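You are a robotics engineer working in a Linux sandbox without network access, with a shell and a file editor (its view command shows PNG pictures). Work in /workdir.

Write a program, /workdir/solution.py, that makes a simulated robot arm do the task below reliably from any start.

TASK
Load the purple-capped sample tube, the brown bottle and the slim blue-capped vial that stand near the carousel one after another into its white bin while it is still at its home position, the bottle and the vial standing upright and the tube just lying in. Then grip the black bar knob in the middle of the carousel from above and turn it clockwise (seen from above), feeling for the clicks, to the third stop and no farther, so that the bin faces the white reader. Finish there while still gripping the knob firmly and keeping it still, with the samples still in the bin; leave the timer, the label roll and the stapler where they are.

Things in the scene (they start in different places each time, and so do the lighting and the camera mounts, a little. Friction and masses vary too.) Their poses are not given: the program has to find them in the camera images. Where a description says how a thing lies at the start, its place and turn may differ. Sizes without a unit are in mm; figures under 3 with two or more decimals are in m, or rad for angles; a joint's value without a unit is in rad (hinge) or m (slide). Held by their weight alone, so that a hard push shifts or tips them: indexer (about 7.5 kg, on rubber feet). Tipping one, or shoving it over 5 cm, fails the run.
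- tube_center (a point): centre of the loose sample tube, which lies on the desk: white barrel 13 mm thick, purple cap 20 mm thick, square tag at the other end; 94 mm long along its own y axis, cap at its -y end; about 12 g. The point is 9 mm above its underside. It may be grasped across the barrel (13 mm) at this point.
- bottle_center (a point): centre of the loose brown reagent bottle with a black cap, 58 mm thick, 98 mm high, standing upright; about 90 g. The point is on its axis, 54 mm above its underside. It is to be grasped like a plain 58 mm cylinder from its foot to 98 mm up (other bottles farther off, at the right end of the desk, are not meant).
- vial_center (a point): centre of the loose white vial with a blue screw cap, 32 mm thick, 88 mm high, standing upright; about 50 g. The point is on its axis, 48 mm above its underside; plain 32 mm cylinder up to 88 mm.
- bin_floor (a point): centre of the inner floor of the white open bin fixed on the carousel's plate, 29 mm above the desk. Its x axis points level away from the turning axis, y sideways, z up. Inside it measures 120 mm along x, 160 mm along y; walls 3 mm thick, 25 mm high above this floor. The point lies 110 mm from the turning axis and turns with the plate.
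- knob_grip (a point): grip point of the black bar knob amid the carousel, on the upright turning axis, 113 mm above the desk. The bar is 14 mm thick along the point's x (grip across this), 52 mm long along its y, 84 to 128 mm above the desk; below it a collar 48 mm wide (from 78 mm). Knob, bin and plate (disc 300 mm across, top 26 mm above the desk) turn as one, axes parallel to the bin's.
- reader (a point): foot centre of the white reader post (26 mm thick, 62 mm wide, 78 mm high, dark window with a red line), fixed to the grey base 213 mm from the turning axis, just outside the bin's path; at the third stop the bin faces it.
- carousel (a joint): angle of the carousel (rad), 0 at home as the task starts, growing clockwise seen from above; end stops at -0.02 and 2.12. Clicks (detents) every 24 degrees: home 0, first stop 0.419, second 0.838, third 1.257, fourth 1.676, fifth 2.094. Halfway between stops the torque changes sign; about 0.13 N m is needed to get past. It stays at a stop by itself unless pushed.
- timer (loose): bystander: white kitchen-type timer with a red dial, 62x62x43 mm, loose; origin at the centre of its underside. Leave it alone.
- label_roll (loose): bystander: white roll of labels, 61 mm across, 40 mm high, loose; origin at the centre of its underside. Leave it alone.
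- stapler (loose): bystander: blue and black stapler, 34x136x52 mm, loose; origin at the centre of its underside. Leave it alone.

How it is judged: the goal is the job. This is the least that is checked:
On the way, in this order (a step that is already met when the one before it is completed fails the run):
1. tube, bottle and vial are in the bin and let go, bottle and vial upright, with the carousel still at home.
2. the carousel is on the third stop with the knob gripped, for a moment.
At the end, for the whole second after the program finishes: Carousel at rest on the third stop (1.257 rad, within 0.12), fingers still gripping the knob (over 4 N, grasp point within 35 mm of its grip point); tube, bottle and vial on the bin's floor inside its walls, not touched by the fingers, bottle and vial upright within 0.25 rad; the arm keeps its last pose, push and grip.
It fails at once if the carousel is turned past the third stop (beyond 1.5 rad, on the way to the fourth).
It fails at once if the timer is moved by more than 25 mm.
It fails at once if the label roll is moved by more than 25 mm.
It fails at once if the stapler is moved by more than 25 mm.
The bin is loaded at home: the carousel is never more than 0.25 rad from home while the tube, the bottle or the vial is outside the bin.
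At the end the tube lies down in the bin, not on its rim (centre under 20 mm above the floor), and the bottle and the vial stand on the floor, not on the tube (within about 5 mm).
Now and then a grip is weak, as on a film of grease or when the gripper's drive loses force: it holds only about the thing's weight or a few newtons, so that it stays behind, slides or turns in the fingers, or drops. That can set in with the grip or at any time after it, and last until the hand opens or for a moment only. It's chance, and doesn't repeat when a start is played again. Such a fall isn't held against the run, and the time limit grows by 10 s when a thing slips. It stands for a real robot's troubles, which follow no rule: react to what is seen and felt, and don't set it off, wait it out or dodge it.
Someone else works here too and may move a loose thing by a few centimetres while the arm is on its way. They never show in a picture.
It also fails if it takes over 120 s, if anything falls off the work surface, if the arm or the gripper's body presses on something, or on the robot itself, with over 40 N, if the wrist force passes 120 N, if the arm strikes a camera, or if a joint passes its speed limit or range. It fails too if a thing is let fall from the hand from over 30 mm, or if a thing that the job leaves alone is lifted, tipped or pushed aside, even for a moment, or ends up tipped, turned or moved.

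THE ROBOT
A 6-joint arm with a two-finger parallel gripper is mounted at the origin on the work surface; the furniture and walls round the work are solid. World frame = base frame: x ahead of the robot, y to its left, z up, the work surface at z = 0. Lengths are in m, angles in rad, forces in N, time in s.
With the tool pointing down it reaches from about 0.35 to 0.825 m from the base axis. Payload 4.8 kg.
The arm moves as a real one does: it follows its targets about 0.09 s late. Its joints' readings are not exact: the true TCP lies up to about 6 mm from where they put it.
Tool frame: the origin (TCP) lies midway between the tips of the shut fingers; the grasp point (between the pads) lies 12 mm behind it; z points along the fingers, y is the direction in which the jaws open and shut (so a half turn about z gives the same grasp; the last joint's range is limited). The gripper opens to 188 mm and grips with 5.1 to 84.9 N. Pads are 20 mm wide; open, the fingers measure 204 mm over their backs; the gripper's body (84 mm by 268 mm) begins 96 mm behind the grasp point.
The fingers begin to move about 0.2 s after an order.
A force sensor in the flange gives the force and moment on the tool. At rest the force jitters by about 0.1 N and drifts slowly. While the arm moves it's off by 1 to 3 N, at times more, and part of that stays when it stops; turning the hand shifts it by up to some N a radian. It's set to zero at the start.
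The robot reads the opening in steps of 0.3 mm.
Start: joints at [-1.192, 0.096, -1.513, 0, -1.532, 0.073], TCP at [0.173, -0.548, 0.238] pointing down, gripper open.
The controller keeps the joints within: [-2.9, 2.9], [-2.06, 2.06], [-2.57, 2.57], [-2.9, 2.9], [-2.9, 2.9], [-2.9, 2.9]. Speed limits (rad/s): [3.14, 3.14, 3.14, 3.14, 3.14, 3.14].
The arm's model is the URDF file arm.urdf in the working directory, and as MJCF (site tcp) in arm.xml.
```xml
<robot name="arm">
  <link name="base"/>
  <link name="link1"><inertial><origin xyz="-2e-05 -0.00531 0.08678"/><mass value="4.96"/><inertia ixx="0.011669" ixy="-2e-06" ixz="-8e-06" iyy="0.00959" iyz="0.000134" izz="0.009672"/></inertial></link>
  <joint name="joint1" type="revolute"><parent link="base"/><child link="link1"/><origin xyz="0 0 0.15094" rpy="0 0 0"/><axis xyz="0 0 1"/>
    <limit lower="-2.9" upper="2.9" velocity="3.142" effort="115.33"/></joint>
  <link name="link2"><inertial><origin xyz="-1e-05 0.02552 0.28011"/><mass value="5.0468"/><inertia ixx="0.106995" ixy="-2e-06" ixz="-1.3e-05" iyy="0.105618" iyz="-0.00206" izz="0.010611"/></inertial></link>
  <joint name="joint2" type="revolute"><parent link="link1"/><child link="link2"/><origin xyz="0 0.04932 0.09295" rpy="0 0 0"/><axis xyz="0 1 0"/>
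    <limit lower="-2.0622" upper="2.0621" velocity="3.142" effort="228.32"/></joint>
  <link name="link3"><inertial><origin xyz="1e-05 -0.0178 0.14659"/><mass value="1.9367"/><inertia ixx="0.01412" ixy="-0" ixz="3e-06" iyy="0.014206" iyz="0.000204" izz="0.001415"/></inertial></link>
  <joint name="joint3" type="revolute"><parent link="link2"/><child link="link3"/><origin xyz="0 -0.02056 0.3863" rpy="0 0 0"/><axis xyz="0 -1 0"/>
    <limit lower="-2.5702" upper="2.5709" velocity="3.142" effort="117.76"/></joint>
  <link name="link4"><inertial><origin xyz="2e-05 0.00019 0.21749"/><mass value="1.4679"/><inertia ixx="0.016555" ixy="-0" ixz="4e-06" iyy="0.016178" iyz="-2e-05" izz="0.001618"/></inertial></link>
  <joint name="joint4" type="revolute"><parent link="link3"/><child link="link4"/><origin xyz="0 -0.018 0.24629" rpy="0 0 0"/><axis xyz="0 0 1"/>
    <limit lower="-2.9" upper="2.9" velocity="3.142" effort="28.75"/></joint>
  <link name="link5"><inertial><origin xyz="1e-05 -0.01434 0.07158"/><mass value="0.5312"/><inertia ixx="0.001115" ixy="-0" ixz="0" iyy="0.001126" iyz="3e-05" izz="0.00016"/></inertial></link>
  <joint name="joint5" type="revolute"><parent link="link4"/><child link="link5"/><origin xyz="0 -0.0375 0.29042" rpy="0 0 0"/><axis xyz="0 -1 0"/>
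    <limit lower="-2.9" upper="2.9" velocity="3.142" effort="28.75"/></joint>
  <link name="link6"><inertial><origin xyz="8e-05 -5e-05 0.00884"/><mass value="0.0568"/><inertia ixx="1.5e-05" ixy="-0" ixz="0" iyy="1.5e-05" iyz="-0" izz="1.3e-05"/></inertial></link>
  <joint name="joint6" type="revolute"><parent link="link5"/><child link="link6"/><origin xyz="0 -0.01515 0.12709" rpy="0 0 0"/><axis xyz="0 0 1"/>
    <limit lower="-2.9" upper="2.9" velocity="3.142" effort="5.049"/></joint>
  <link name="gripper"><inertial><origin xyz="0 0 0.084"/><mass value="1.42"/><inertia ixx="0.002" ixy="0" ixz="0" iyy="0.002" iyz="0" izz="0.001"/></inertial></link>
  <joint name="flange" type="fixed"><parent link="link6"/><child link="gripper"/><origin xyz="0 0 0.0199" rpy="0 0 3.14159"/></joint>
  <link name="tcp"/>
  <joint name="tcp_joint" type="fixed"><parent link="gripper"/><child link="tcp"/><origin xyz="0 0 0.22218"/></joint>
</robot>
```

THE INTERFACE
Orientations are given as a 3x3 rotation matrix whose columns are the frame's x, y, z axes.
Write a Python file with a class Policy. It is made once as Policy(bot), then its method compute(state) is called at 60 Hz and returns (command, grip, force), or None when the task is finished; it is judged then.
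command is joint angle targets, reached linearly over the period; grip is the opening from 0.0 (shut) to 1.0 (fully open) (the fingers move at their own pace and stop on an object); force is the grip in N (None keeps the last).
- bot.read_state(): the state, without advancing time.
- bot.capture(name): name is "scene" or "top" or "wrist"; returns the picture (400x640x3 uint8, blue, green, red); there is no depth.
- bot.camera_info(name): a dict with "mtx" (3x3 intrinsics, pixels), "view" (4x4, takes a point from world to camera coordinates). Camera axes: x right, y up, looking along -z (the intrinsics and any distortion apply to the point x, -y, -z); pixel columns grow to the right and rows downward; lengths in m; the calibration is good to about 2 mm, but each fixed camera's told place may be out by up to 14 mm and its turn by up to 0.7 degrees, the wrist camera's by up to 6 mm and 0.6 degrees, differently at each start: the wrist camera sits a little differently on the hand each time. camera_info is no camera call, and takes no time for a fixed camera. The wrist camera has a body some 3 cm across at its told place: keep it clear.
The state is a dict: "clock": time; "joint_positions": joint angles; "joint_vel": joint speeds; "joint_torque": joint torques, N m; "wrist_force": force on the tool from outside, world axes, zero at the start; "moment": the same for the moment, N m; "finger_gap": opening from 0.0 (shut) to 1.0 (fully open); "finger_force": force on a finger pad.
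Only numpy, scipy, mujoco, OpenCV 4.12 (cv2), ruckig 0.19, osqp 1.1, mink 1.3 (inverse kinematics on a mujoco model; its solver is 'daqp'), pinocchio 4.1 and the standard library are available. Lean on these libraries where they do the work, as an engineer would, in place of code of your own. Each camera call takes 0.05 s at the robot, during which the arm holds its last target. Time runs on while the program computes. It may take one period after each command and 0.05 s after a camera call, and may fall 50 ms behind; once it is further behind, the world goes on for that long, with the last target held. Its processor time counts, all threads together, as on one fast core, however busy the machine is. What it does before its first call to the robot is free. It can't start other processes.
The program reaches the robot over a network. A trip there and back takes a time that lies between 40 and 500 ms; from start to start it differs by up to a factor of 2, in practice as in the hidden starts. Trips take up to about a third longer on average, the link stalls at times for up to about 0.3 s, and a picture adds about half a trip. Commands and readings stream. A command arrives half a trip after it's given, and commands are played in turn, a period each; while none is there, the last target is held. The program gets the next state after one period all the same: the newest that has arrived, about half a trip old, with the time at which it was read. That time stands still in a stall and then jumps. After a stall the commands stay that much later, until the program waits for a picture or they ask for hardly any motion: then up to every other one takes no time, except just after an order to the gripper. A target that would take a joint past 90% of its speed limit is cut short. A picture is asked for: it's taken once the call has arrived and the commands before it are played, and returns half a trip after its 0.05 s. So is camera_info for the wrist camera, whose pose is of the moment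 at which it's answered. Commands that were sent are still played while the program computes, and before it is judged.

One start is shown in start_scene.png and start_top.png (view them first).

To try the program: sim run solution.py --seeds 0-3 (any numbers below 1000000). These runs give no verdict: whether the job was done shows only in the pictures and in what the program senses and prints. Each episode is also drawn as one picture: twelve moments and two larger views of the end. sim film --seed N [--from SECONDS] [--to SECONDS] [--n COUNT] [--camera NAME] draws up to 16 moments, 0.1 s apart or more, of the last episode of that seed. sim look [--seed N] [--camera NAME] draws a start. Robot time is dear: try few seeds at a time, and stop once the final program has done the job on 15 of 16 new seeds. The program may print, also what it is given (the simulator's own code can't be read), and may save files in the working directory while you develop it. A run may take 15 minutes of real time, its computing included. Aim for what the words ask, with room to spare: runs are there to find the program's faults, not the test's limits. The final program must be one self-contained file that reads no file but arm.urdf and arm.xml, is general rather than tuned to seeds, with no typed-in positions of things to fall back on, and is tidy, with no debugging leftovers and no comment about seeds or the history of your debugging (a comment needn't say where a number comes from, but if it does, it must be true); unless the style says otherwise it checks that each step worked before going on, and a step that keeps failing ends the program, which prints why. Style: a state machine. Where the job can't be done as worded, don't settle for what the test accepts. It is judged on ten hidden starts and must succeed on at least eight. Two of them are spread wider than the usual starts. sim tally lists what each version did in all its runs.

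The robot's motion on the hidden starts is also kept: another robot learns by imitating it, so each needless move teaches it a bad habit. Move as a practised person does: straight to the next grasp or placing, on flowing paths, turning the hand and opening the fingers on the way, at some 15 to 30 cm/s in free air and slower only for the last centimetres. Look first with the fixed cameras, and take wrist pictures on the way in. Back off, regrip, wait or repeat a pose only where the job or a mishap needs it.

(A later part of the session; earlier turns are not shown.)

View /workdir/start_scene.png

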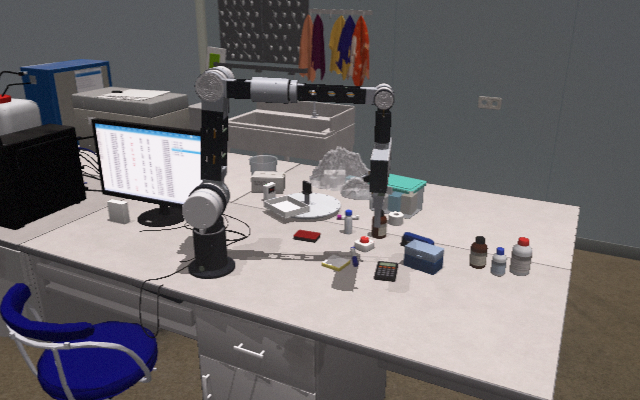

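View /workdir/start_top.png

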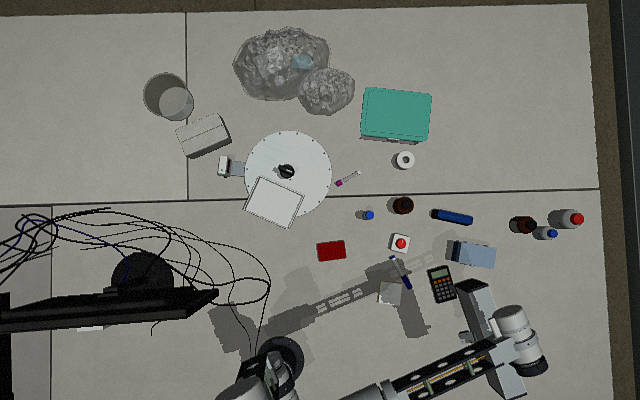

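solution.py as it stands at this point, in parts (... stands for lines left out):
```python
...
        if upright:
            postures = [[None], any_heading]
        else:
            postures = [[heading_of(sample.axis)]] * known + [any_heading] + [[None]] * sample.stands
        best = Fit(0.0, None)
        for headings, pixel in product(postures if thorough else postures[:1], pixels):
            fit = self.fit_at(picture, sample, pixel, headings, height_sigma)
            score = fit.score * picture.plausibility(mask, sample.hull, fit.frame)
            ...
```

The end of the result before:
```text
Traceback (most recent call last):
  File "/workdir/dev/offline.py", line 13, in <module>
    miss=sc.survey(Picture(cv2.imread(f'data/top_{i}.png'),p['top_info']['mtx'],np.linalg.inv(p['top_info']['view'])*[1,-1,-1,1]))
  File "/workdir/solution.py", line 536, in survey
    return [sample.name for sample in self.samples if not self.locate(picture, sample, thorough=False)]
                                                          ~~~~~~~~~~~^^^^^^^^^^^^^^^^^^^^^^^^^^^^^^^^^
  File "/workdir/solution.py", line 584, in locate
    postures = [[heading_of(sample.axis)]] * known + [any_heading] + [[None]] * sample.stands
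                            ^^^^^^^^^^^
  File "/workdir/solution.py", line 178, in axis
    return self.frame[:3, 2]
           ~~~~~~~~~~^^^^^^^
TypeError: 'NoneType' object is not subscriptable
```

```bash
cd /workdir; python3 - <<'E'
s=open('solution.py').read()
s=s.replace('''        else:
            postures = [[heading_of(sample.axis)]] * known + [any_heading] + [[None]] * sample.stands
''','''        elif known:
            postures = [[heading_of(sample.axis)], any_heading] + [[None]] * sample.stands
        else:
            postures = [any_heading]
''')
open('solution.py','w').write(s)
E
OMP_NUM_THREADS=1 python3 dev/offline.py 0 48
```

```text
0 [] survey 0.39
   tube   [-0.49  0.    0.  ] cl  30 | 2.5s z235 v0.28 q0.5 | 1.0s z76 v0.15 q0.2 | 3.0s z109 v0.21 q0.6 | 1.0s z109 v0.15 q0.3 | yaw -0.63 cl 9 [ 0. 49.  9.] 0.01 0.02
   bottle [-0.63  0.    0.  ] cl  58 | 2.2s z122 v0.28 q0.6 | 0.9s z122 v0.14 q0.3 | 3.1s z145 v0.22 q0.5 | 0.9s z145 v0.13 q0.3 | yaw -0.63 cl 12 [-18. -39.  49.] 0.01 0.03
   vial   [-0.63  0.    0.  ] cl 129 | 2.8s z152 v0.27 q0.5 | 0.9s z112 v0.13 q0.2 | 3.4s z145 v0.21 q0.5 | 0.9s z145 v0.13 q0.3 | yaw -0.63 cl 12 [32.  8. 44.] 0.03 0.02
1 [] survey 0.42
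   tube   [-1.31  0.    0.  ] cl  55 | 2.0s z235 v0.29 q0.5 | 1.0s z76 v0.15 q0.3 | 2.1s z109 v0.21 q0.4 | 1.0s z109 v0.15 q0.3 | yaw -0.40 cl 10 [ 0. 49.  9.] 0.01 0.02
   bottle [-0.4  0.   0. ] cl  77 | 2.4s z122 v0.28 q0.5 | 0.9s z122 v0.14 q0.2 | 3.4s z145 v0.22 q0.6 | 0.9s z145 v0.13 q0.2 | yaw -0.40 cl 12 [-18. -39.  49.] 0.01 0.03
   vial   [-0.4  0.   0. ] cl  52 | 2.2s z151 v0.27 q0.4 | 0.9s z112 v0.13 q0.2 | 2.6s z145 v0.21 q0.5 | 0.9s z145 v0.13 q0.3 | yaw -0.40 cl 12 [32.  8. 44.] 0.02 0.02
2 [] survey 0.42
   bottle [-1.27  0.    0.  ] cl  84 | 1.7s z235 v0.29 q0.4 | 0.9s z122 v0.14 q0.2 | 3.4s z179 v0.26 q0.5 | 0.9s z145 v0.13 q0.3 | yaw -1.27 cl 13 [-18. -39.  49.] 0.01 0.05
   vial   [-1.27  0.    0.  ] cl  31 | 1.8s z151 v0.27 q0.5 | 0.9s z112 v0.13 q0.2 | 2.0s z145 v0.21 q0.5 | 0.9s z145 v0.13 q0.3 | yaw -1.27 cl 8 [32.  8. 44.] 0.02 0.03
   tube   [-2.31  0.    0.1 ] cl   6 | 1.9s z152 v0.29 q0.6 | 1.2s z76 v0.14 q0.5 | 2.4s z111 v0.19 q1.2 | 1.0s z111 v0.15 q0.3 | yaw -0.58 cl 10 [ 0. 49.  9.] 0.03 0.02
3 [] survey 0.39
   tube   [-1.55  0.    0.  ] cl  12 | 2.0s z235 v0.29 q0.7 | 1.0s z76 v0.15 q0.3 | 2.9s z109 v0.21 q0.4 | 1.0s z109 v0.15 q0.3 | yaw -0.48 cl 9 [ 0. 49.  9.] 0.01 0.02
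   bottle [-0.48  0.    0.  ] cl  35 | 2.0s z122 v0.28 q0.7 | 0.9s z122 v0.14 q0.2 | 2.8s z145 v0.25 q0.8 | 0.9s z145 v0.13 q0.2 | yaw -0.48 cl 13 [-18. -39.  49.] 0.01 0.04
   vial   [-0.48  0.    0.  ] cl 132 | 2.3s z151 v0.27 q0.6 | 0.9s z112 v0.13 q0.3 | 2.6s z145 v0.21 q0.5 | 0.9s z145 v0.13 q0.3 | yaw -0.48 cl 12 [32.  8. 44.] 0.02 0.02
4 [] survey 0.41
   tube   [-0.91  0.    0.  ] cl  23 | 1.8s z235 v0.29 q0.5 | 1.0s z76 v0.15 q0.3 | 2.8s z109 v0.21 q0.5 | 1.0s z109 v0.15 q0.3 | yaw -0.58 cl 10 [-0. 49.  9.] 0.01 0.02
   bottle [-0.58  0.    0.  ] cl 115 | 2.6s z122 v0.28 q0.6 | 0.9s z122 v0.14 q0.3 | 3.6s z175 v0.24 q0.4 | 0.9s z145 v0.13 q0.3 | yaw -0.58 cl 13 [-18. -39.  49.] 0.01 0.03
   vial   [-0.58  0.    0.  ] cl  90 | 2.2s z152 v0.27 q0.5 | 0.9s z112 v0.13 q0.2 | 2.7s z161 v0.21 q0.5 | 0.9s z145 v0.13 q0.3 | yaw -0.58 cl 12 [32.  8. 44.] 0.02 0.02
5 [] survey 0.43
   tube   [-2.1  0.   0. ] cl  10 | 2.3s z235 v0.29 q0.9 | 1.0s z76 v0.15 q0.3 | 2.3s z109 v0.21 q1.0 | 1.0s z109 v0.15 q0.3 | yaw -0.55 cl 9 [ 0. 49.  9.] 0.01 0.02
   bottle [-0.55  0.    0.  ] cl 111 | 1.7s z122 v0.28 q0.6 | 0.9s z122 v0.14 q0.3 | 2.6s z145 v0.21 q0.5 | 0.9s z145 v0.13 q0.3 | yaw -0.55 cl 13 [-18. -39.  49.] 0.01 0.03
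   vial   [-0.55  0.    0.  ] cl 130 | 2.5s z151 v0.27 q0.5 | 0.9s z112 v0.13 q0.2 | 2.9s z145 v0.21 q0.4 | 0.9s z145 v0.13 q0.3 | yaw -0.55 cl 12 [32.  8. 44.] 0.02 0.02
6 [] survey 0.38
   tube   [-0.58  0.    0.  ] cl  12 | 1.8s z235 v0.30 q0.5 | 1.0s z76 v0.15 q0.3 | 2.5s z124 v0.22 q0.4 | 1.0s z109 v0.15 q0.3 | yaw -0.43 cl 9 [ 0. 49.  9.] 0.01 0.02
   bottle [-0.43  0.    0.  ] cl  31 | 1.6s z122 v0.28 q0.8 | 0.9s z122 v0.14 q0.2 | 2.3s z145 v0.24 q0.8 | 0.9s z145 v0.13 q0.2 | yaw -0.43 cl 12 [-18. -39.  49.] 0.01 0.05
   vial   [-0.43  0.    0.  ] cl  50 | 1.8s z151 v0.27 q0.5 | 0.9s z112 v0.13 q0.2 | 2.0s z145 v0.21 q0.4 | 0.9s z145 v0.13 q0.3 | yaw -0.43 cl 12 [32.  8. 44.] 0.03 0.02
7 [] survey 0.41
   tube   [-2.09  0.    0.  ] cl 157 | 1.5s z235 v0.30 q1.3 | 1.0s z76 v0.15 q0.3 | 3.0s z145 v0.25 q0.4 | 1.0s z109 v0.15 q0.3 | yaw -0.56 cl 10 [ 0. 49.  9.] 0.01 0.03
   bottle [-0.56  0.    0.  ] cl  35 | 1.7s z122 v0.28 q0.6 | 0.9s z122 v0.14 q0.2 | 2.4s z145 v0.22 q0.6 | 0.9s z145 v0.13 q0.2 | yaw -0.56 cl 13 [-18. -39.  49.] 0.01 0.03
   vial   [-0.56  0.    0.  ] cl  31 | 1.7s z151 v0.28 q0.5 | 0.9s z112 v0.13 q0.2 | 1.9s z145 v0.21 q0.4 | 0.9s z145 v0.13 q0.3 | yaw -0.56 cl 12 [32.  8. 44.] 0.02 0.02
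8 [] survey 0.48
   tube   [-0.86  0.    0.19] cl  15 | 2.4s z235 v0.29 q0.5 | 1.3s z76 v0.14 q0.5 | 2.7s z113 v0.21 q0.5 | 1.0s z113 v0.15 q0.3 | yaw -0.43 cl 10 [ 0. 49.  9.] 0.01 0.02
   bottle [-0.43  0.    0.  ] cl  94 | 2.6s z122 v0.28 q0.6 | 0.9s z122 v0.14 q0.2 | 3.6s z179 v0.25 q0.4 | 0.9s z145 v0.13 q0.3 | yaw -0.43 cl 12 [-18. -39.  49.] 0.01 0.07
   vial   [-0.43  0.    0.  ] cl 111 | 2.2s z151 v0.27 q0.6 | 0.9s z112 v0.13 q0.2 | 2.5s z145 v0.21 q0.5 | 0.9s z145 v0.13 q0.3 | yaw -0.43 cl 12 [32.  8. 44.] 0.02 0.02
9 [] survey 0.43
   tube   [-0.45  0.    0.  ] cl  75 | 1.8s z235 v0.30 q0.5 | 1.0s z76 v0.15 q0.3 | 2.2s z109 v0.21 q0.4 | 1.0s z109 v0.15 q0.3 | yaw -0.47 cl 9 [ 0. 49.  9.] 0.01 0.02
   bottle [-0.47  0.    0.  ] cl  31 | 1.5s z122 v0.28 q0.5 | 0.9s z122 v0.14 q0.2 | 2.2s z145 v0.22 q0.5 | 0.9s z145 v0.13 q0.2 | yaw -0.47 cl 13 [-18. -39.  49.] 0.01 0.02
   vial   [-0.47  0.    0.  ] cl 111 | 2.2s z151 v0.27 q0.5 | 0.9s z112 v0.13 q0.2 | 2.5s z145 v0.21 q0.4 | 0.9s z145 v0.13 q0.3 | yaw -0.47 cl 12 [32.  8. 44.] 0.02 0.02
10 [] survey 0.48
   tube   [-1.6  0.   0. ] cl  22 | 1.8s z235 v0.30 q0.8 | 1.0s z76 v0.15 q0.3 | 2.4s z109 v0.21 q0.5 | 1.0s z109 v0.15 q0.3 | yaw -0.55 cl 10 [-0. 49.  9.] 0.02 0.02
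   bottle [-0.55  0.    0.  ] cl  35 | 1.9s z122 v0.29 q0.8 | 0.9s z122 v0.14 q0.2 | 2.5s z145 v0.25 q0.8 | 0.9s z145 v0.13 q0.3 | yaw -0.55 cl 13 [-18. -39.  49.] 0.02 0.03
   vial   [-0.55  0.    0.  ] cl 123 | 2.2s z151 v0.27 q0.5 | 0.9s z112 v0.13 q0.2 | 2.7s z145 v0.21 q0.5 | 0.9s z145 v0.13 q0.3 | yaw -0.55 cl 12 [32.  8. 44.] 0.03 0.02
11 [] survey 0.37
   tube   [-2.38  0.    0.  ] cl  12 | 1.9s z235 v0.28 q1.3 | 1.2s z122 v0.19 q0.3 | 2.7s z134 v0.23 q0.7 | 1.0s z109 v0.15 q0.3 | yaw -0.63 cl 9 [ 0. 49.  9.] 0.01 0.02
   bottle [-0.63  0.    0.  ] cl  87 | 1.8s z122 v0.28 q0.6 | 0.9s z122 v0.14 q0.3 | 2.6s z145 v0.21 q0.4 | 0.9s z145 v0.13 q0.3 | yaw -0.63 cl 12 [-18. -39.  49.] 0.01 0.03
   vial   [-0.63  0.    0.  ] cl  31 | 1.9s z152 v0.27 q0.5 | 0.9s z112 v0.13 q0.2 | 2.5s z161 v0.22 q0.6 | 0.9s z145 v0.13 q0.3 | yaw -0.63 cl 12 [32.  8. 44.] 0.02 0.02
12 [] survey 0.41
   tube   [-0.55  0.    0.  ] cl  47 | 1.7s z235 v0.30 q0.5 | 1.0s z76 v0.15 q0.3 | 3.1s z109 v0.21 q0.5 | 1.0s z109 v0.15 q0.3 | yaw -0.62 cl 10 [ 0. 49.  9.] 0.01 0.02
   bottle [-0.62  0.    0.  ] cl 120 | 2.8s z122 v0.28 q0.6 | 0.9s z122 v0.14 q0.2 | 3.9s z145 v0.22 q0.6 | 0.9s z145 v0.13 q0.2 | yaw -0.62 cl 12 [-18. -39.  49.] 0.01 0.03
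   vial   [-0.62  0.    0.  ] cl  71 | 2.4s z152 v0.27 q0.5 | 0.9s z112 v0.13 q0.2 | 2.9s z161 v0.21 q0.4 | 0.9s z145 v0.13 q0.3 | yaw -0.62 cl 12 [32.  8. 44.] 0.02 0.02
13 [] survey 0.37
   tube   [-1.56  0.    0.  ] cl  19 | 2.3s z235 v0.29 q0.7 | 1.0s z76 v0.15 q0.3 | 1.8s z109 v0.17 q1.1 | 1.0s z109 v0.15 q0.3 | yaw -0.55 cl 9 [ 0. 49.  9.] 0.01 0.02
   bottle [-0.55  0.    0.  ] cl  31 | 1.6s z122 v0.28 q0.6 | 0.9s z122 v0.14 q0.2 | 2.3s z145 v0.22 q0.5 | 0.9s z145 v0.13 q0.2 | yaw -0.55 cl 13 [-18. -39.  49.] 0.01 0.03
   vial   [-0.55  0.    0.  ] cl 101 | 2.5s z151 v0.27 q0.4 | 0.9s z112 v0.13 q0.2 | 3.0s z145 v0.21 q0.5 | 0.9s z145 v0.13 q0.3 | yaw -0.55 cl 12 [32.  8. 44.] 0.03 0.02
14 [] survey 0.42
   tube   [0. 0. 0.] cl  39 | 2.5s z235 v0.28 q0.5 | 1.0s z76 v0.15 q0.3 | 2.3s z109 v0.21 q0.6 | 1.0s z109 v0.15 q0.3 | yaw -0.41 cl 9 [ 0. 49.  9.] 0.01 0.02
   bottle [-0.41  0.    0.  ] cl  41 | 2.2s z122 v0.28 q0.5 | 0.9s z122 v0.14 q0.2 | 3.3s z179 v0.21 q0.4 | 0.9s z145 v0.13 q0.3 | yaw -0.41 cl 12 [-18. -39.  49.] 0.01 0.06
   vial   [-0.41  0.    0.  ] cl 139 | 2.4s z151 v0.27 q0.5 | 0.9s z112 v0.13 q0.2 | 2.7s z145 v0.21 q0.4 | 0.9s z145 v0.13 q0.3 | yaw -0.41 cl 12 [32.  8. 44.] 0.02 0.02
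15 [] survey 0.39
   tube   [0.32 0.   0.  ] cl  20 | 2.4s z235 v0.30 q0.5 | 1.0s z76 v0.15 q0.2 | 2.6s z109 v0.21 q1.0 | 1.0s z109 v0.15 q0.3 | yaw -0.61 cl 10 [ 0. 49.  9.] 0.01 0.02
   bottle [-0.61  0.    0.  ] cl  19 | 2.0s z122 v0.28 q0.5 | 0.9s z122 v0.14 q0.2 | 2.9s z145 v0.22 q0.5 | 0.9s z145 v0.13 q0.3 | yaw -0.61 cl 12 [-18. -39.  49.] 0.01 0.03
   vial   [-0.61  0.    0.  ] cl 139 | 2.6s z151 v0.27 q0.5 | 0.9s z112 v0.13 q0.2 | 3.1s z145 v0.21 q0.5 | 0.9s z145 v0.13 q0.3 | yaw -0.61 cl 12 [32.  8. 44.] 0.03 0.02
16 [] survey 0.40
   tube   [-1.3  0.   0. ] cl  25 | 2.2s z235 v0.29 q0.5 | 1.0s z76 v0.15 q0.3 | 1.8s z109 v0.21 q0.8 | 1.0s z109 v0.15 q0.3 | yaw -0.43 cl 10 [ 0. 49.  9.] 0.01 0.01
   bottle [-0.43  0.    0.  ] cl  77 | 2.1s z122 v0.28 q0.5 | 0.9s z122 v0.14 q0.2 | 3.0s z145 v0.21 q0.4 | 0.9s z145 v0.13 q0.2 | yaw -0.43 cl 12 [-18. -39.  49.] 0.01 0.03
   vial   [-0.43  0.    0.  ] cl  38 | 2.0s z152 v0.27 q0.5 | 0.9s z112 v0.13 q0.2 | 2.4s z161 v0.21 q0.5 | 0.9s z145 v0.13 q0.3 | yaw -0.43 cl 12 [32.  8. 44.] 0.02 0.02
17 [] survey 0.34
   tube   [-1.59  0.    0.  ] cl  63 | 1.7s z235 v0.30 q0.7 | 1.0s z76 v0.15 q0.3 | 3.0s z134 v0.24 q0.5 | 1.0s z109 v0.15 q0.3 | yaw -0.53 cl 10 [-0. 49.  9.] 0.01 0.02
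   bottle [-0.53  0.    0.  ] cl  63 | 1.6s z122 v0.28 q0.5 | 0.9s z122 v0.14 q0.3 | 2.4s z145 v0.21 q0.4 | 0.9s z145 v0.13 q0.2 | yaw -0.53 cl 13 [-18. -39.  49.] 0.01 0.02
   vial   [-0.53  0.    0.  ] cl  47 | 2.3s z152 v0.27 q0.5 | 0.9s z112 v0.13 q0.2 | 2.8s z161 v0.21 q0.5 | 0.9s z145 v0.13 q0.3 | yaw -0.53 cl 13 [32.  8. 44.] 0.02 0.02
18 [] survey 0.42
   tube   [-0.72  0.    0.  ] cl  12 | 1.7s z235 v0.30 q0.5 | 1.0s z76 v0.15 q0.3 | 3.2s z134 v0.24 q0.5 | 1.0s z109 v0.15 q0.3 | yaw -0.60 cl 9 [ 0. 49.  9.] 0.01 0.02
   bottle [-0.6  0.   0. ] cl 117 | 1.9s z122 v0.28 q0.6 | 0.9s z122 v0.14 q0.3 | 2.8s z145 v0.22 q0.5 | 0.9s z145 v0.13 q0.3 | yaw -0.60 cl 12 [-18. -39.  49.] 0.01 0.03
   vial   [-0.6  0.   0. ] cl  35 | 2.6s z152 v0.27 q0.5 | 0.9s z112 v0.13 q0.2 | 3.3s z161 v0.21 q0.5 | 0.9s z145 v0.13 q0.3 | yaw -0.60 cl 12 [32.  8. 44.] 0.03 0.02
19 [] survey 0.34
   tube   [0.45 0.   0.  ] cl  12 | 1.8s z235 v0.28 q0.9 | 1.2s z122 v0.19 q0.4 | 2.5s z109 v0.21 q1.1 | 1.0s z109 v0.15 q0.3 | yaw -0.59 cl 9 [ 0. 49.  9.] 0.01 0.02
   bottle [-0.59  0.    0.  ] cl  77 | 2.0s z122 v0.28 q0.5 | 0.9s z122 v0.14 q0.2 | 2.9s z145 v0.22 q0.5 | 0.9s z145 v0.13 q0.2 | yaw -0.59 cl 13 [-18. -39.  49.] 0.01 0.03
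   vial   [-0.59  0.    0.  ] cl  31 | 1.9s z152 v0.27 q0.5 | 0.9s z112 v0.13 q0.2 | 2.3s z161 v0.21 q0.4 | 0.9s z145 v0.13 q0.3 | yaw -0.59 cl 12 [32.  8. 44.] 0.02 0.02
20 [] survey 0.29
   tube   [-1.37  0.    0.  ] cl  89 | 1.7s z235 v0.30 q0.6 | 1.0s z76 v0.15 q0.3 | 3.0s z109 v0.21 q0.5 | 1.0s z109 v0.15 q0.3 | yaw -0.43 cl 10 [ 0. 49.  9.] 0.01 0.01
   bottle [-0.43  0.    0.  ] cl 123 | 3.0s z122 v0.28 q0.7 | 0.9s z122 v0.14 q0.2 | 4.1s z175 v0.24 q0.5 | 0.9s z145 v0.13 q0.3 | yaw -0.43 cl 12 [-18. -39.  49.] 0.01 0.03
   vial   [-0.43  0.    0.  ] cl  56 | 2.5s z152 v0.27 q0.5 | 0.9s z112 v0.13 q0.2 | 3.0s z161 v0.21 q0.5 | 0.9s z145 v0.13 q0.3 | yaw -0.43 cl 12 [32.  8. 44.] 0.02 0.02
21 [] survey 0.30
   tube   [-1.7  0.   0. ] cl  27 | 1.9s z235 v0.29 q0.8 | 1.0s z76 v0.15 q0.3 | 3.1s z145 v0.25 q0.5 | 1.0s z109 v0.15 q0.3 | yaw -0.63 cl 9 [ 0. 49.  9.] 0.01 0.03
   bottle [-0.63  0.    0.  ] cl  72 | 2.1s z122 v0.28 q0.6 | 0.9s z122 v0.14 q0.2 | 2.9s z179 v0.29 q0.6 | 0.9s z145 v0.13 q0.3 | yaw -0.63 cl 12 [-18. -39.  49.] 0.01 0.04
   vial   [-0.63  0.    0.  ] cl  88 | 2.1s z152 v0.27 q0.6 | 0.9s z112 v0.13 q0.3 | 2.5s z145 v0.21 q0.5 | 0.9s z145 v0.13 q0.3 | yaw -0.63 cl 12 [32.  8. 44.] 0.02 0.02
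22 [] survey 0.35
   tube   [-1.16  0.    0.  ] cl  17 | 2.5s z235 v0.28 q0.5 | 1.0s z76 v0.15 q0.3 | 2.2s z109 v0.21 q0.5 | 1.0s z109 v0.15 q0.3 | yaw -0.50 cl 9 [ 0. 49.  9.] 0.01 0.02
   bottle [-0.5  0.   0. ] cl  31 | 1.3s z122 v0.28 q0.6 | 0.9s z122 v0.14 q0.3 | 2.0s z145 v0.21 q0.4 | 0.9s z145 v0.13 q0.3 | yaw -0.50 cl 13 [-18. -39.  49.] 0.01 0.02
   vial   [-0.5  0.   0. ] cl  97 | 2.5s z151 v0.27 q0.5 | 0.9s z112 v0.13 q0.2 | 3.0s z145 v0.21 q0.4 | 0.9s z145 v0.13 q0.3 | yaw -0.50 cl 12 [32.  8. 44.] 0.02 0.02
23 [] survey 0.33
   tube   [-2.17  0.    0.  ] cl  11 | 1.9s z235 v0.28 q1.1 | 1.2s z122 v0.19 q0.3 | 2.5s z134 v0.24 q0.8 | 1.0s z109 v0.15 q0.3 | yaw -0.63 cl 9 [-0. 49.  9.] 0.01 0.02
   bottle [-0.63  0.    0.  ] cl  65 | 1.5s z122 v0.28 q0.5 | 0.9s z122 v0.14 q0.3 | 2.3s z145 v0.21 q0.4 | 0.9s z145 v0.13 q0.2 | yaw -0.63 cl 12 [-18. -39.  49.] 0.01 0.02
   vial   [-0.63  0.    0.  ] cl  31 | 1.9s z152 v0.27 q0.4 | 0.9s z112 v0.13 q0.2 | 2.3s z161 v0.21 q0.5 | 0.9s z145 v0.13 q0.3 | yaw -0.63 cl 12 [32.  8. 44.] 0.02 0.02
24 [] survey 0.34
   tube   [-1.29  0.    0.  ] cl  12 | 2.1s z235 v0.29 q0.5 | 1.0s z76 v0.15 q0.3 | 2.6s z109 v0.21 q0.5 | 1.0s z109 v0.15 q0.3 | yaw -0.52 cl 9 [ 0. 49.  9.] 0.01 0.02
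   bottle [-0.52  0.    0.  ] cl  77 | 2.1s z122 v0.28 q0.6 | 0.9s z122 v0.14 q0.2 | 2.9s z145 v0.25 q0.7 | 0.9s z145 v0.13 q0.3 | yaw -0.52 cl 13 [-18. -39.  49.] 0.01 0.03
   vial   [-0.52  0.    0.  ] cl 119 | 2.8s z152 v0.27 q0.5 | 0.9s z112 v0.13 q0.2 | 3.4s z145 v0.21 q0.5 | 0.9s z145 v0.13 q0.3 | yaw -0.52 cl 13 [32.  8. 44.] 0.03 0.02
25 [] survey 0.32
   bottle [-1.27  0.    0.  ] cl  89 | 1.7s z235 v0.29 q0.5 | 0.9s z122 v0.14 q0.2 | 3.0s z145 v0.21 q0.4 | 0.9s z145 v0.13 q0.2 | yaw -1.27 cl 13 [-18. -39.  49.] 0.01 0.03
   vial   [-1.27  0.    0.  ] cl 112 | 2.2s z151 v0.27 q0.6 | 0.9s z112 v0.13 q0.3 | 2.4s z145 v0.21 q0.5 | 0.9s z145 v0.13 q0.3 | yaw -1.27 cl 8 [32.  8. 44.] 0.02 0.03
   tube   [-1.92  0.    0.19] cl   1 | 1.9s z151 v0.28 q0.6 | 1.3s z76 v0.14 q0.8 | 2.2s z113 v0.21 q1.0 | 1.0s z113 v0.15 q0.3 | yaw -0.57 cl 6 [ 0. 49.  9.] 0.03 0.03
26 [] survey 0.37
   tube   [-1.53  0.    0.  ] cl 116 | 1.6s z235 v0.30 q0.7 | 1.0s z76 v0.15 q0.3 | 3.2s z124 v0.22 q0.4 | 1.0s z109 v0.15 q0.3 | yaw -0.58 cl 10 [ 0. 49.  9.] 0.01 0.03
   bottle [-0.58  0.    0.  ] cl  77 | 1.6s z122 v0.28 q0.6 | 0.9s z122 v0.14 q0.3 | 2.5s z145 v0.21 q0.4 | 0.9s z145 v0.13 q0.2 | yaw -0.58 cl 13 [-18. -39.  49.] 0.01 0.02
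   vial   [-0.58  0.    0.  ] cl  31 | 1.9s z152 v0.27 q0.5 | 0.9s z112 v0.13 q0.2 | 2.3s z161 v0.21 q0.4 | 0.9s z145 v0.13 q0.3 | yaw -0.58 cl 12 [32.  8. 44.] 0.02 0.02
27 [] survey 0.42
   tube   [-2.2  0.   0. ] cl  31 | 2.5s z235 v0.28 q1.0 | 1.0s z76 v0.15 q0.3 | 2.3s z109 v0.17 q1.0 | 1.0s z109 v0.15 q0.3 | yaw -0.58 cl 9 [ 0. 49.  9.] 0.02 0.02
   bottle [-0.58  0.    0.  ] cl  77 | 2.3s z122 v0.28 q0.5 | 0.9s z122 v0.14 q0.2 | 3.2s z145 v0.22 q0.5 | 0.9s z145 v0.13 q0.2 | yaw -0.58 cl 13 [-18. -39.  49.] 0.01 0.04
   vial   [-0.58  0.    0.  ] cl  35 | 2.3s z152 v0.27 q0.5 | 0.9s z112 v0.13 q0.2 | 2.8s z161 v0.21 q0.5 | 0.9s z145 v0.13 q0.3 | yaw -0.58 cl 12 [32.  8. 44.] 0.04 0.03
28 [] survey 0.42
   tube   [-1.32  0.    0.  ] cl  60 | 1.6s z235 v0.30 q0.5 | 1.0s z76 v0.15 q0.3 | 3.3s z124 v0.22 q0.5 | 1.0s z109 v0.15 q0.3 | yaw -0.60 cl 9 [-0. 49.  9.] 0.01 0.03
   bottle [-0.6  0.   0. ] cl  35 | 2.4s z122 v0.28 q0.7 | 0.9s z122 v0.14 q0.2 | 3.2s z145 v0.25 q0.8 | 0.9s z145 v0.13 q0.3 | yaw -0.60 cl 13 [-18. -39.  49.] 0.01 0.05
   vial   [-0.6  0.   0. ] cl 139 | 2.5s z151 v0.27 q0.6 | 0.9s z112 v0.13 q0.3 | 2.9s z145 v0.21 q0.5 | 0.9s z145 v0.13 q0.3 | yaw -0.60 cl 12 [32.  8. 44.] 0.02 0.02
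29 [] survey 0.43
   tube   [-0.29  0.    0.  ] cl  52 | 1.9s z235 v0.29 q0.5 | 1.0s z76 v0.15 q0.3 | 2.4s z109 v0.21 q0.7 | 1.0s z109 v0.15 q0.3 | yaw -0.54 cl 10 [ 0. 49.  9.] 0.01 0.02
   bottle [-0.54  0.    0.  ] cl  92 | 2.5s z122 v0.28 q0.6 | 0.9s z122 v0.14 q0.2 | 3.6s z145 v0.22 q0.6 | 0.9s z145 v0.13 q0.3 | yaw -0.54 cl 13 [-18. -39.  49.] 0.01 0.03
   vial   [-0.54  0.    0.  ] cl  76 | 2.2s z152 v0.27 q0.5 | 0.9s z112 v0.13 q0.2 | 2.7s z161 v0.21 q0.5 | 0.9s z145 v0.13 q0.3 | yaw -0.54 cl 12 [32.  8. 44.] 0.02 0.02
30 [] survey 0.40
   tube   [-1.2  0.   0. ] cl  12 | 2.0s z235 v0.29 q0.5 | 1.0s z76 v0.15 q0.3 | 2.3s z109 v0.21 q0.4 | 1.0s z109 v0.15 q0.3 | yaw -0.51 cl 10 [ 0. 49.  9.] 0.01 0.02
   bottle [-0.51  0.    0.  ] cl  31 | 1.7s z122 v0.29 q0.8 | 0.9s z122 v0.14 q0.2 | 2.3s z145 v0.24 q0.7 | 0.9s z145 v0.13 q0.3 | yaw -0.51 cl 13 [-18. -39.  49.] 0.02 0.03
   vial   [-0.51  0.    0.  ] cl 102 | 2.5s z151 v0.27 q0.5 | 0.9s z112 v0.13 q0.2 | 3.1s z145 v0.21 q0.5 | 0.9s z145 v0.13 q0.3 | yaw -0.51 cl 13 [32.  8. 44.] 0.03 0.02
31 [] survey 0.40
   bottle [-1.27  0.    0.  ] cl  59 | 2.2s z235 v0.28 q0.5 | 0.9s z122 v0.14 q0.3 | 2.4s z145 v0.21 q0.4 | 0.9s z145 v0.13 q0.3 | yaw -1.27 cl 13 [-18. -39.  49.] 0.01 0.04
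   vial   [-1.27  0.    0.  ] cl 139 | 2.4s z151 v0.27 q0.6 | 0.9s z112 v0.13 q0.3 | 2.8s z145 v0.21 q0.5 | 0.9s z145 v0.13 q0.3 | yaw -1.27 cl 8 [32.  8. 44.] 0.03 0.03
   tube   [-1.5   0.    0.19] cl   7 | 2.5s z151 v0.28 q0.6 | 1.3s z76 v0.14 q0.6 | 3.0s z113 v0.21 q0.5 | 1.0s z113 v0.15 q0.3 | yaw -0.58 cl 6 [ 0. 49.  9.] 0.03 0.05
32 [] survey 0.42
   tube   [-2.13  0.    0.1 ] cl   9 | 2.3s z235 v0.29 q1.0 | 1.2s z76 v0.14 q0.6 | 2.4s z123 v0.21 q1.1 | 1.0s z111 v0.15 q0.3 | yaw -0.45 cl 9 [-0. 49.  9.] 0.01 0.02
   bottle [-0.45  0.    0.  ] cl  77 | 2.0s z122 v0.29 q0.5 | 0.9s z122 v0.14 q0.2 | 3.0s z179 v0.25 q0.4 | 0.9s z145 v0.13 q0.2 | yaw -0.45 cl 12 [-18. -39.  49.] 0.01 0.05
   vial   [-0.45  0.    0.  ] cl  31 | 1.8s z151 v0.28 q0.5 | 0.9s z112 v0.13 q0.2 | 2.0s z145 v0.21 q0.4 | 0.9s z145 v0.13 q0.3 | yaw -0.45 cl 12 [32.  8. 44.] 0.02 0.02
33 [] survey 0.40
   tube   [-0.88  0.    0.  ] cl  86 | 1.3s z235 v0.33 q0.5 | 1.0s z76 v0.15 q0.3 | 3.7s z109 v0.22 q0.6 | 1.0s z109 v0.15 q0.3 | yaw -0.57 cl 10 [ 0. 49.  9.] 0.01 0.02
   bottle [-0.57  0.    0.  ] cl  57 | 2.2s z122 v0.28 q0.6 | 0.9s z122 v0.14 q0.2 | 3.1s z175 v0.25 q0.5 | 0.9s z145 v0.13 q0.3 | yaw -0.57 cl 13 [-18. -39.  49.] 0.01 0.04
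   vial   [-0.57  0.    0.  ] cl 139 | 2.3s z151 v0.27 q0.6 | 0.9s z112 v0.13 q0.2 | 2.7s z145 v0.21 q0.5 | 0.9s z145 v0.13 q0.3 | yaw -0.57 cl 12 [32.  8. 44.] 0.02 0.02
34 [] survey 0.31
   tube   [0.04 0.   0.  ] cl  44 | 2.4s z235 v0.28 q0.5 | 1.0s z76 v0.15 q0.2 | 3.4s z109 v0.21 q0.7 | 1.0s z109 v0.15 q0.3 | yaw -0.45 cl 9 [-0. 49.  9.] 0.01 0.02
   bottle [-0.45  0.    0.  ] cl  77 | 2.3s z122 v0.28 q0.6 | 0.9s z122 v0.14 q0.3 | 3.2s z145 v0.22 q0.5 | 0.9s z145 v0.13 q0.3 | yaw -0.45 cl 13 [-18. -39.  49.] 0.01 0.03
   vial   [-0.45  0.    0.  ] cl 100 | 3.3s z152 v0.27 q0.6 | 0.9s z112 v0.13 q0.2 | 4.1s z145 v0.21 q0.6 | 0.9s z145 v0.13 q0.3 | yaw -0.45 cl 12 [32.  8. 44.] 0.03 0.03
35 [] survey 0.27
   tube   [-0.76  0.    0.  ] cl  35 | 1.7s z235 v0.30 q0.5 | 1.0s z76 v0.15 q0.3 | 3.1s z109 v0.21 q0.5 | 1.0s z109 v0.15 q0.3 | yaw -0.42 cl 10 [-0. 49.  9.] 0.01 0.02
   bottle [-0.42  0.    0.  ] cl  35 | 2.2s z122 v0.28 q0.7 | 0.9s z122 v0.14 q0.2 | 3.0s z145 v0.25 q0.8 | 0.9s z145 v0.13 q0.3 | yaw -0.42 cl 12 [-18. -39.  49.] 0.01 0.03
   vial   [-0.42  0.    0.  ] cl 145 | 3.0s z151 v0.27 q0.6 | 0.9s z112 v0.13 q0.2 | 3.7s z145 v0.21 q0.5 | 0.9s z145 v0.13 q0.3 | yaw -0.42 cl 12 [32.  8. 44.] 0.03 0.03
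36 [] survey 0.38
   tube   [0.49 0.   0.  ] cl  12 | 1.9s z235 v0.29 q0.8 | 1.0s z76 v0.15 q0.3 | 2.5s z155 v0.26 q1.1 | 1.0s z109 v0.15 q0.3 | yaw -0.53 cl 10 [ 0. 49.  9.] 0.01 0.03
   bottle [-0.53  0.    0.  ] cl  31 | 1.4s z122 v0.28 q0.6 | 0.9s z122 v0.14 q0.3 | 2.1s z145 v0.21 q0.4 | 0.9s z145 v0.13 q0.3 | yaw -0.53 cl 13 [-18. -39.  49.] 0.01 0.02
   vial   [-0.53  0.    0.  ] cl  39 | 2.0s z152 v0.27 q0.5 | 0.9s z112 v0.13 q0.2 | 2.4s z161 v0.21 q0.5 | 0.9s z145 v0.13 q0.3 | yaw -0.53 cl 13 [32.  8. 44.] 0.02 0.02
37 [] survey 0.39
   tube   [-1.67  0.    0.19] cl  16 | 2.4s z235 v0.30 q0.7 | 1.3s z76 v0.14 q0.6 | 2.7s z113 v0.21 q0.5 | 1.0s z113 v0.15 q0.3 | yaw -0.49 cl 10 [-0. 49.  9.] 0.01 0.02
   bottle [-0.49  0.    0.  ] cl  51 | 2.3s z122 v0.28 q0.6 | 0.9s z122 v0.14 q0.3 | 3.5s z179 v0.22 q0.4 | 0.9s z145 v0.13 q0.3 | yaw -0.49 cl 13 [-18. -39.  49.] 0.01 0.04
   vial   [-0.49  0.    0.  ] cl 139 | 2.6s z151 v0.27 q0.6 | 0.9s z112 v0.13 q0.2 | 3.0s z145 v0.21 q0.5 | 0.9s z145 v0.13 q0.3 | yaw -0.49 cl 12 [32.  8. 44.] 0.02 0.02
38 [] survey 0.37
   tube   [0.03 0.   0.  ] cl  12 | 1.9s z235 v0.28 q0.5 | 1.2s z122 v0.19 q0.3 | 2.4s z132 v0.21 q0.8 | 1.0s z109 v0.15 q0.3 | yaw -0.49 cl 10 [ 0. 49.  9.] 0.01 0.02
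   bottle [-0.49  0.    0.  ] cl  39 | 1.9s z122 v0.28 q0.5 | 0.9s z122 v0.14 q0.2 | 2.8s z145 v0.21 q0.4 | 0.9s z145 v0.13 q0.2 | yaw -0.49 cl 13 [-18. -39.  49.] 0.01 0.02
   vial   [-0.49  0.    0.  ] cl  35 | 2.2s z151 v0.27 q0.4 | 0.9s z112 v0.13 q0.2 | 2.6s z145 v0.21 q0.5 | 0.9s z145 v0.13 q0.3 | yaw -0.49 cl 12 [32.  8. 44.] 0.02 0.02
39 [] survey 0.34
   tube   [-1.29  0.    0.1 ] cl   9 | 2.6s z235 v0.28 q0.5 | 1.2s z76 v0.14 q0.5 | 2.7s z111 v0.21 q0.5 | 1.0s z111 v0.15 q0.3 | yaw -0.54 cl 9 [ 0. 49.  9.] 0.01 0.02
   bottle [-0.54  0.    0.  ] cl  77 | 2.5s z122 v0.29 q0.6 | 0.9s z122 v0.14 q0.2 | 3.5s z145 v0.25 q0.8 | 0.9s z145 v0.13 q0.3 | yaw -0.54 cl 13 [-18. -39.  49.] 0.01 0.04
   vial   [-0.54  0.    0.  ] cl  93 | 2.1s z152 v0.27 q0.5 | 0.9s z112 v0.13 q0.2 | 2.6s z145 v0.21 q0.4 | 0.9s z145 v0.13 q0.3 | yaw -0.54 cl 12 [32.  8. 44.] 0.02 0.02
40 [] survey 0.33
   tube   [-0.66  0.    0.  ] cl  42 | 2.4s z235 v0.28 q0.5 | 1.0s z76 v0.15 q0.3 | 2.8s z134 v0.23 q0.5 | 1.0s z109 v0.15 q0.3 | yaw -0.64 cl 10 [ 0. 49.  9.] 0.01 0.02
   bottle [-0.64  0.    0.  ] cl  31 | 1.5s z122 v0.28 q0.6 | 0.9s z122 v0.14 q0.3 | 2.2s z145 v0.22 q0.4 | 0.9s z145 v0.13 q0.3 | yaw -0.64 cl 12 [-18. -39.  49.] 0.01 0.03
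   vial   [-0.64  0.    0.  ] cl 214 | 3.1s z151 v0.27 q0.6 | 0.9s z112 v0.13 q0.2 | 3.7s z145 v0.21 q0.5 | 0.9s z145 v0.13 q0.3 | yaw -0.64 cl 12 [32.  8. 44.] 0.03 0.02
41 [] survey 0.34
   tube   [0.68 0.   0.  ] cl 117 | 1.7s z235 v0.27 q1.3 | 1.0s z76 v0.15 q0.3 | 3.2s z155 v0.26 q1.0 | 1.0s z109 v0.15 q0.3 | yaw -0.45 cl 9 [-0. 49.  9.] 0.01 0.03
   bottle [-0.45  0.    0.  ] cl  31 | 1.4s z122 v0.28 q0.6 | 0.9s z122 v0.14 q0.3 | 2.2s z145 v0.21 q0.4 | 0.9s z145 v0.13 q0.3 | yaw -0.45 cl 13 [-18. -39.  49.] 0.01 0.02
   vial   [-0.45  0.    0.  ] cl  44 | 2.2s z152 v0.27 q0.5 | 0.9s z112 v0.13 q0.2 | 2.7s z161 v0.21 q0.5 | 0.9s z145 v0.13 q0.3 | yaw -0.45 cl 12 [32.  8. 44.] 0.02 0.02
42 [] survey 0.33
   tube   [-1.92  0.    0.  ] cl  12 | 1.8s z235 v0.30 q1.1 | 1.0s z76 v0.15 q0.3 | 2.9s z109 v0.21 q0.5 | 1.0s z109 v0.15 q0.3 | yaw -0.45 cl 9 [ 0. 49.  9.] 0.01 0.01
   bottle [-0.45  0.    0.  ] cl  84 | 2.2s z122 v0.28 q0.6 | 0.9s z122 v0.14 q0.2 | 3.1s z145 v0.22 q0.5 | 0.9s z145 v0.13 q0.3 | yaw -0.45 cl 12 [-18. -39.  49.] 0.01 0.03
   vial   [-0.45  0.    0.  ] cl 233 | 3.0s z151 v0.27 q0.6 | 0.9s z112 v0.13 q0.2 | 3.6s z145 v0.21 q0.5 | 0.9s z145 v0.13 q0.3 | yaw -0.45 cl 12 [32.  8. 44.] 0.03 0.02
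43 [] survey 0.38
   tube   [-2.41  0.    0.  ] cl  22 | 1.9s z235 v0.29 q1.3 | 1.0s z76 v0.15 q0.3 | 2.6s z109 v0.18 q1.0 | 1.0s z109 v0.15 q0.3 | yaw -0.42 cl 9 [-0. 49.  9.] 0.01 0.02
   bottle [-0.42  0.    0.  ] cl  44 | 1.8s z122 v0.28 q0.7 | 0.9s z122 v0.14 q0.2 | 2.5s z145 v0.22 q0.6 | 0.9s z145 v0.13 q0.3 | yaw -0.42 cl 12 [-18. -39.  49.] 0.01 0.02
   vial   [-0.42  0.    0.  ] cl 122 | 2.5s z151 v0.27 q0.5 | 0.9s z112 v0.13 q0.2 | 2.9s z145 v0.21 q0.4 | 0.9s z145 v0.13 q0.3 | yaw -0.42 cl 12 [32.  8. 44.] 0.02 0.03
44 [] survey 0.49
   tube   [-1.63  0.    0.  ] cl  42 | 1.8s z235 v0.29 q0.7 | 1.0s z76 v0.15 q0.3 | 2.9s z124 v0.22 q0.4 | 1.0s z109 v0.15 q0.3 | yaw -0.40 cl 10 [ 0. 49.  9.] 0.01 0.03
   bottle [-0.4  0.   0. ] cl  35 | 1.9s z122 v0.28 q0.8 | 0.9s z122 v0.14 q0.2 | 2.7s z145 v0.25 q0.8 | 0.9s z145 v0.13 q0.3 | yaw -0.40 cl 12 [-18. -39.  49.] 0.01 0.04
   vial   [-0.4  0.   0. ] cl 111 | 2.1s z151 v0.27 q0.5 | 0.9s z112 v0.13 q0.2 | 2.5s z145 v0.21 q0.5 | 0.9s z145 v0.13 q0.3 | yaw -0.40 cl 12 [32.  8. 44.] 0.03 0.02
45 [] survey 0.35
   tube   [-1.68  0.    0.  ] cl  12 | 1.6s z235 v0.30 q0.9 | 1.0s z76 v0.15 q0.3 | 2.8s z109 v0.21 q0.4 | 1.0s z109 v0.15 q0.3 | yaw -0.44 cl 10 [ 0. 49.  9.] 0.01 0.02
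   bottle [-0.44  0.    0.  ] cl 115 | 2.3s z122 v0.28 q0.5 | 0.9s z122 v0.14 q0.2 | 3.3s z145 v0.21 q0.4 | 0.9s z145 v0.13 q0.3 | yaw -0.44 cl 12 [-18. -39.  49.] 0.01 0.03
   vial   [-0.44  0.    0.  ] cl  31 | 1.9s z152 v0.27 q0.5 | 0.9s z112 v0.13 q0.2 | 2.4s z161 v0.21 q0.5 | 0.9s z145 v0.13 q0.3 | yaw -0.44 cl 12 [32.  8. 44.] 0.01 0.02
46 [] survey 0.39
   tube   [0.09 0.   0.  ] cl  30 | 2.0s z235 v0.29 q0.5 | 1.0s z76 v0.15 q0.3 | 1.9s z109 v0.21 q1.0 | 1.0s z109 v0.15 q0.3 | yaw -0.47 cl 9 [ 0. 49.  9.] 0.01 0.01
   bottle [-0.47  0.    0.  ] cl  36 | 1.7s z122 v0.28 q0.6 | 0.9s z122 v0.14 q0.2 | 2.4s z145 v0.22 q0.6 | 0.9s z145 v0.13 q0.2 | yaw -0.47 cl 13 [-18. -39.  49.] 0.01 0.03
   vial   [-0.47  0.    0.  ] cl 133 | 2.5s z151 v0.27 q0.4 | 0.9s z112 v0.13 q0.2 | 2.9s z145 v0.21 q0.4 | 0.9s z145 v0.13 q0.2 | yaw -0.47 cl 12 [32.  8. 44.] 0.03 0.02
47 [] survey 0.42
   tube   [-1.92  0.    0.  ] cl  28 | 2.1s z235 v0.29 q0.9 | 1.0s z76 v0.15 q0.3 | 2.4s z109 v0.21 q0.6 | 1.0s z109 v0.15 q0.3 | yaw -0.57 cl 10 [ 0. 49.  9.] 0.01 0.02
   bottle [-0.57  0.    0.  ] cl  77 | 2.7s z122 v0.28 q0.7 | 0.9s z122 v0.14 q0.2 | 3.8s z175 v0.24 q0.4 | 0.9s z145 v0.13 q0.2 | yaw -0.57 cl 13 [-18. -39.  49.] 0.01 0.03
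   vial   [-0.57  0.    0.  ] cl  35 | 2.5s z152 v0.27 q0.5 | 0.9s z112 v0.13 q0.2 | 3.1s z161 v0.21 q0.5 | 0.9s z145 v0.13 q0.3 | yaw -0.57 cl 12 [32.  8. 44.] 0.02 0.02
```

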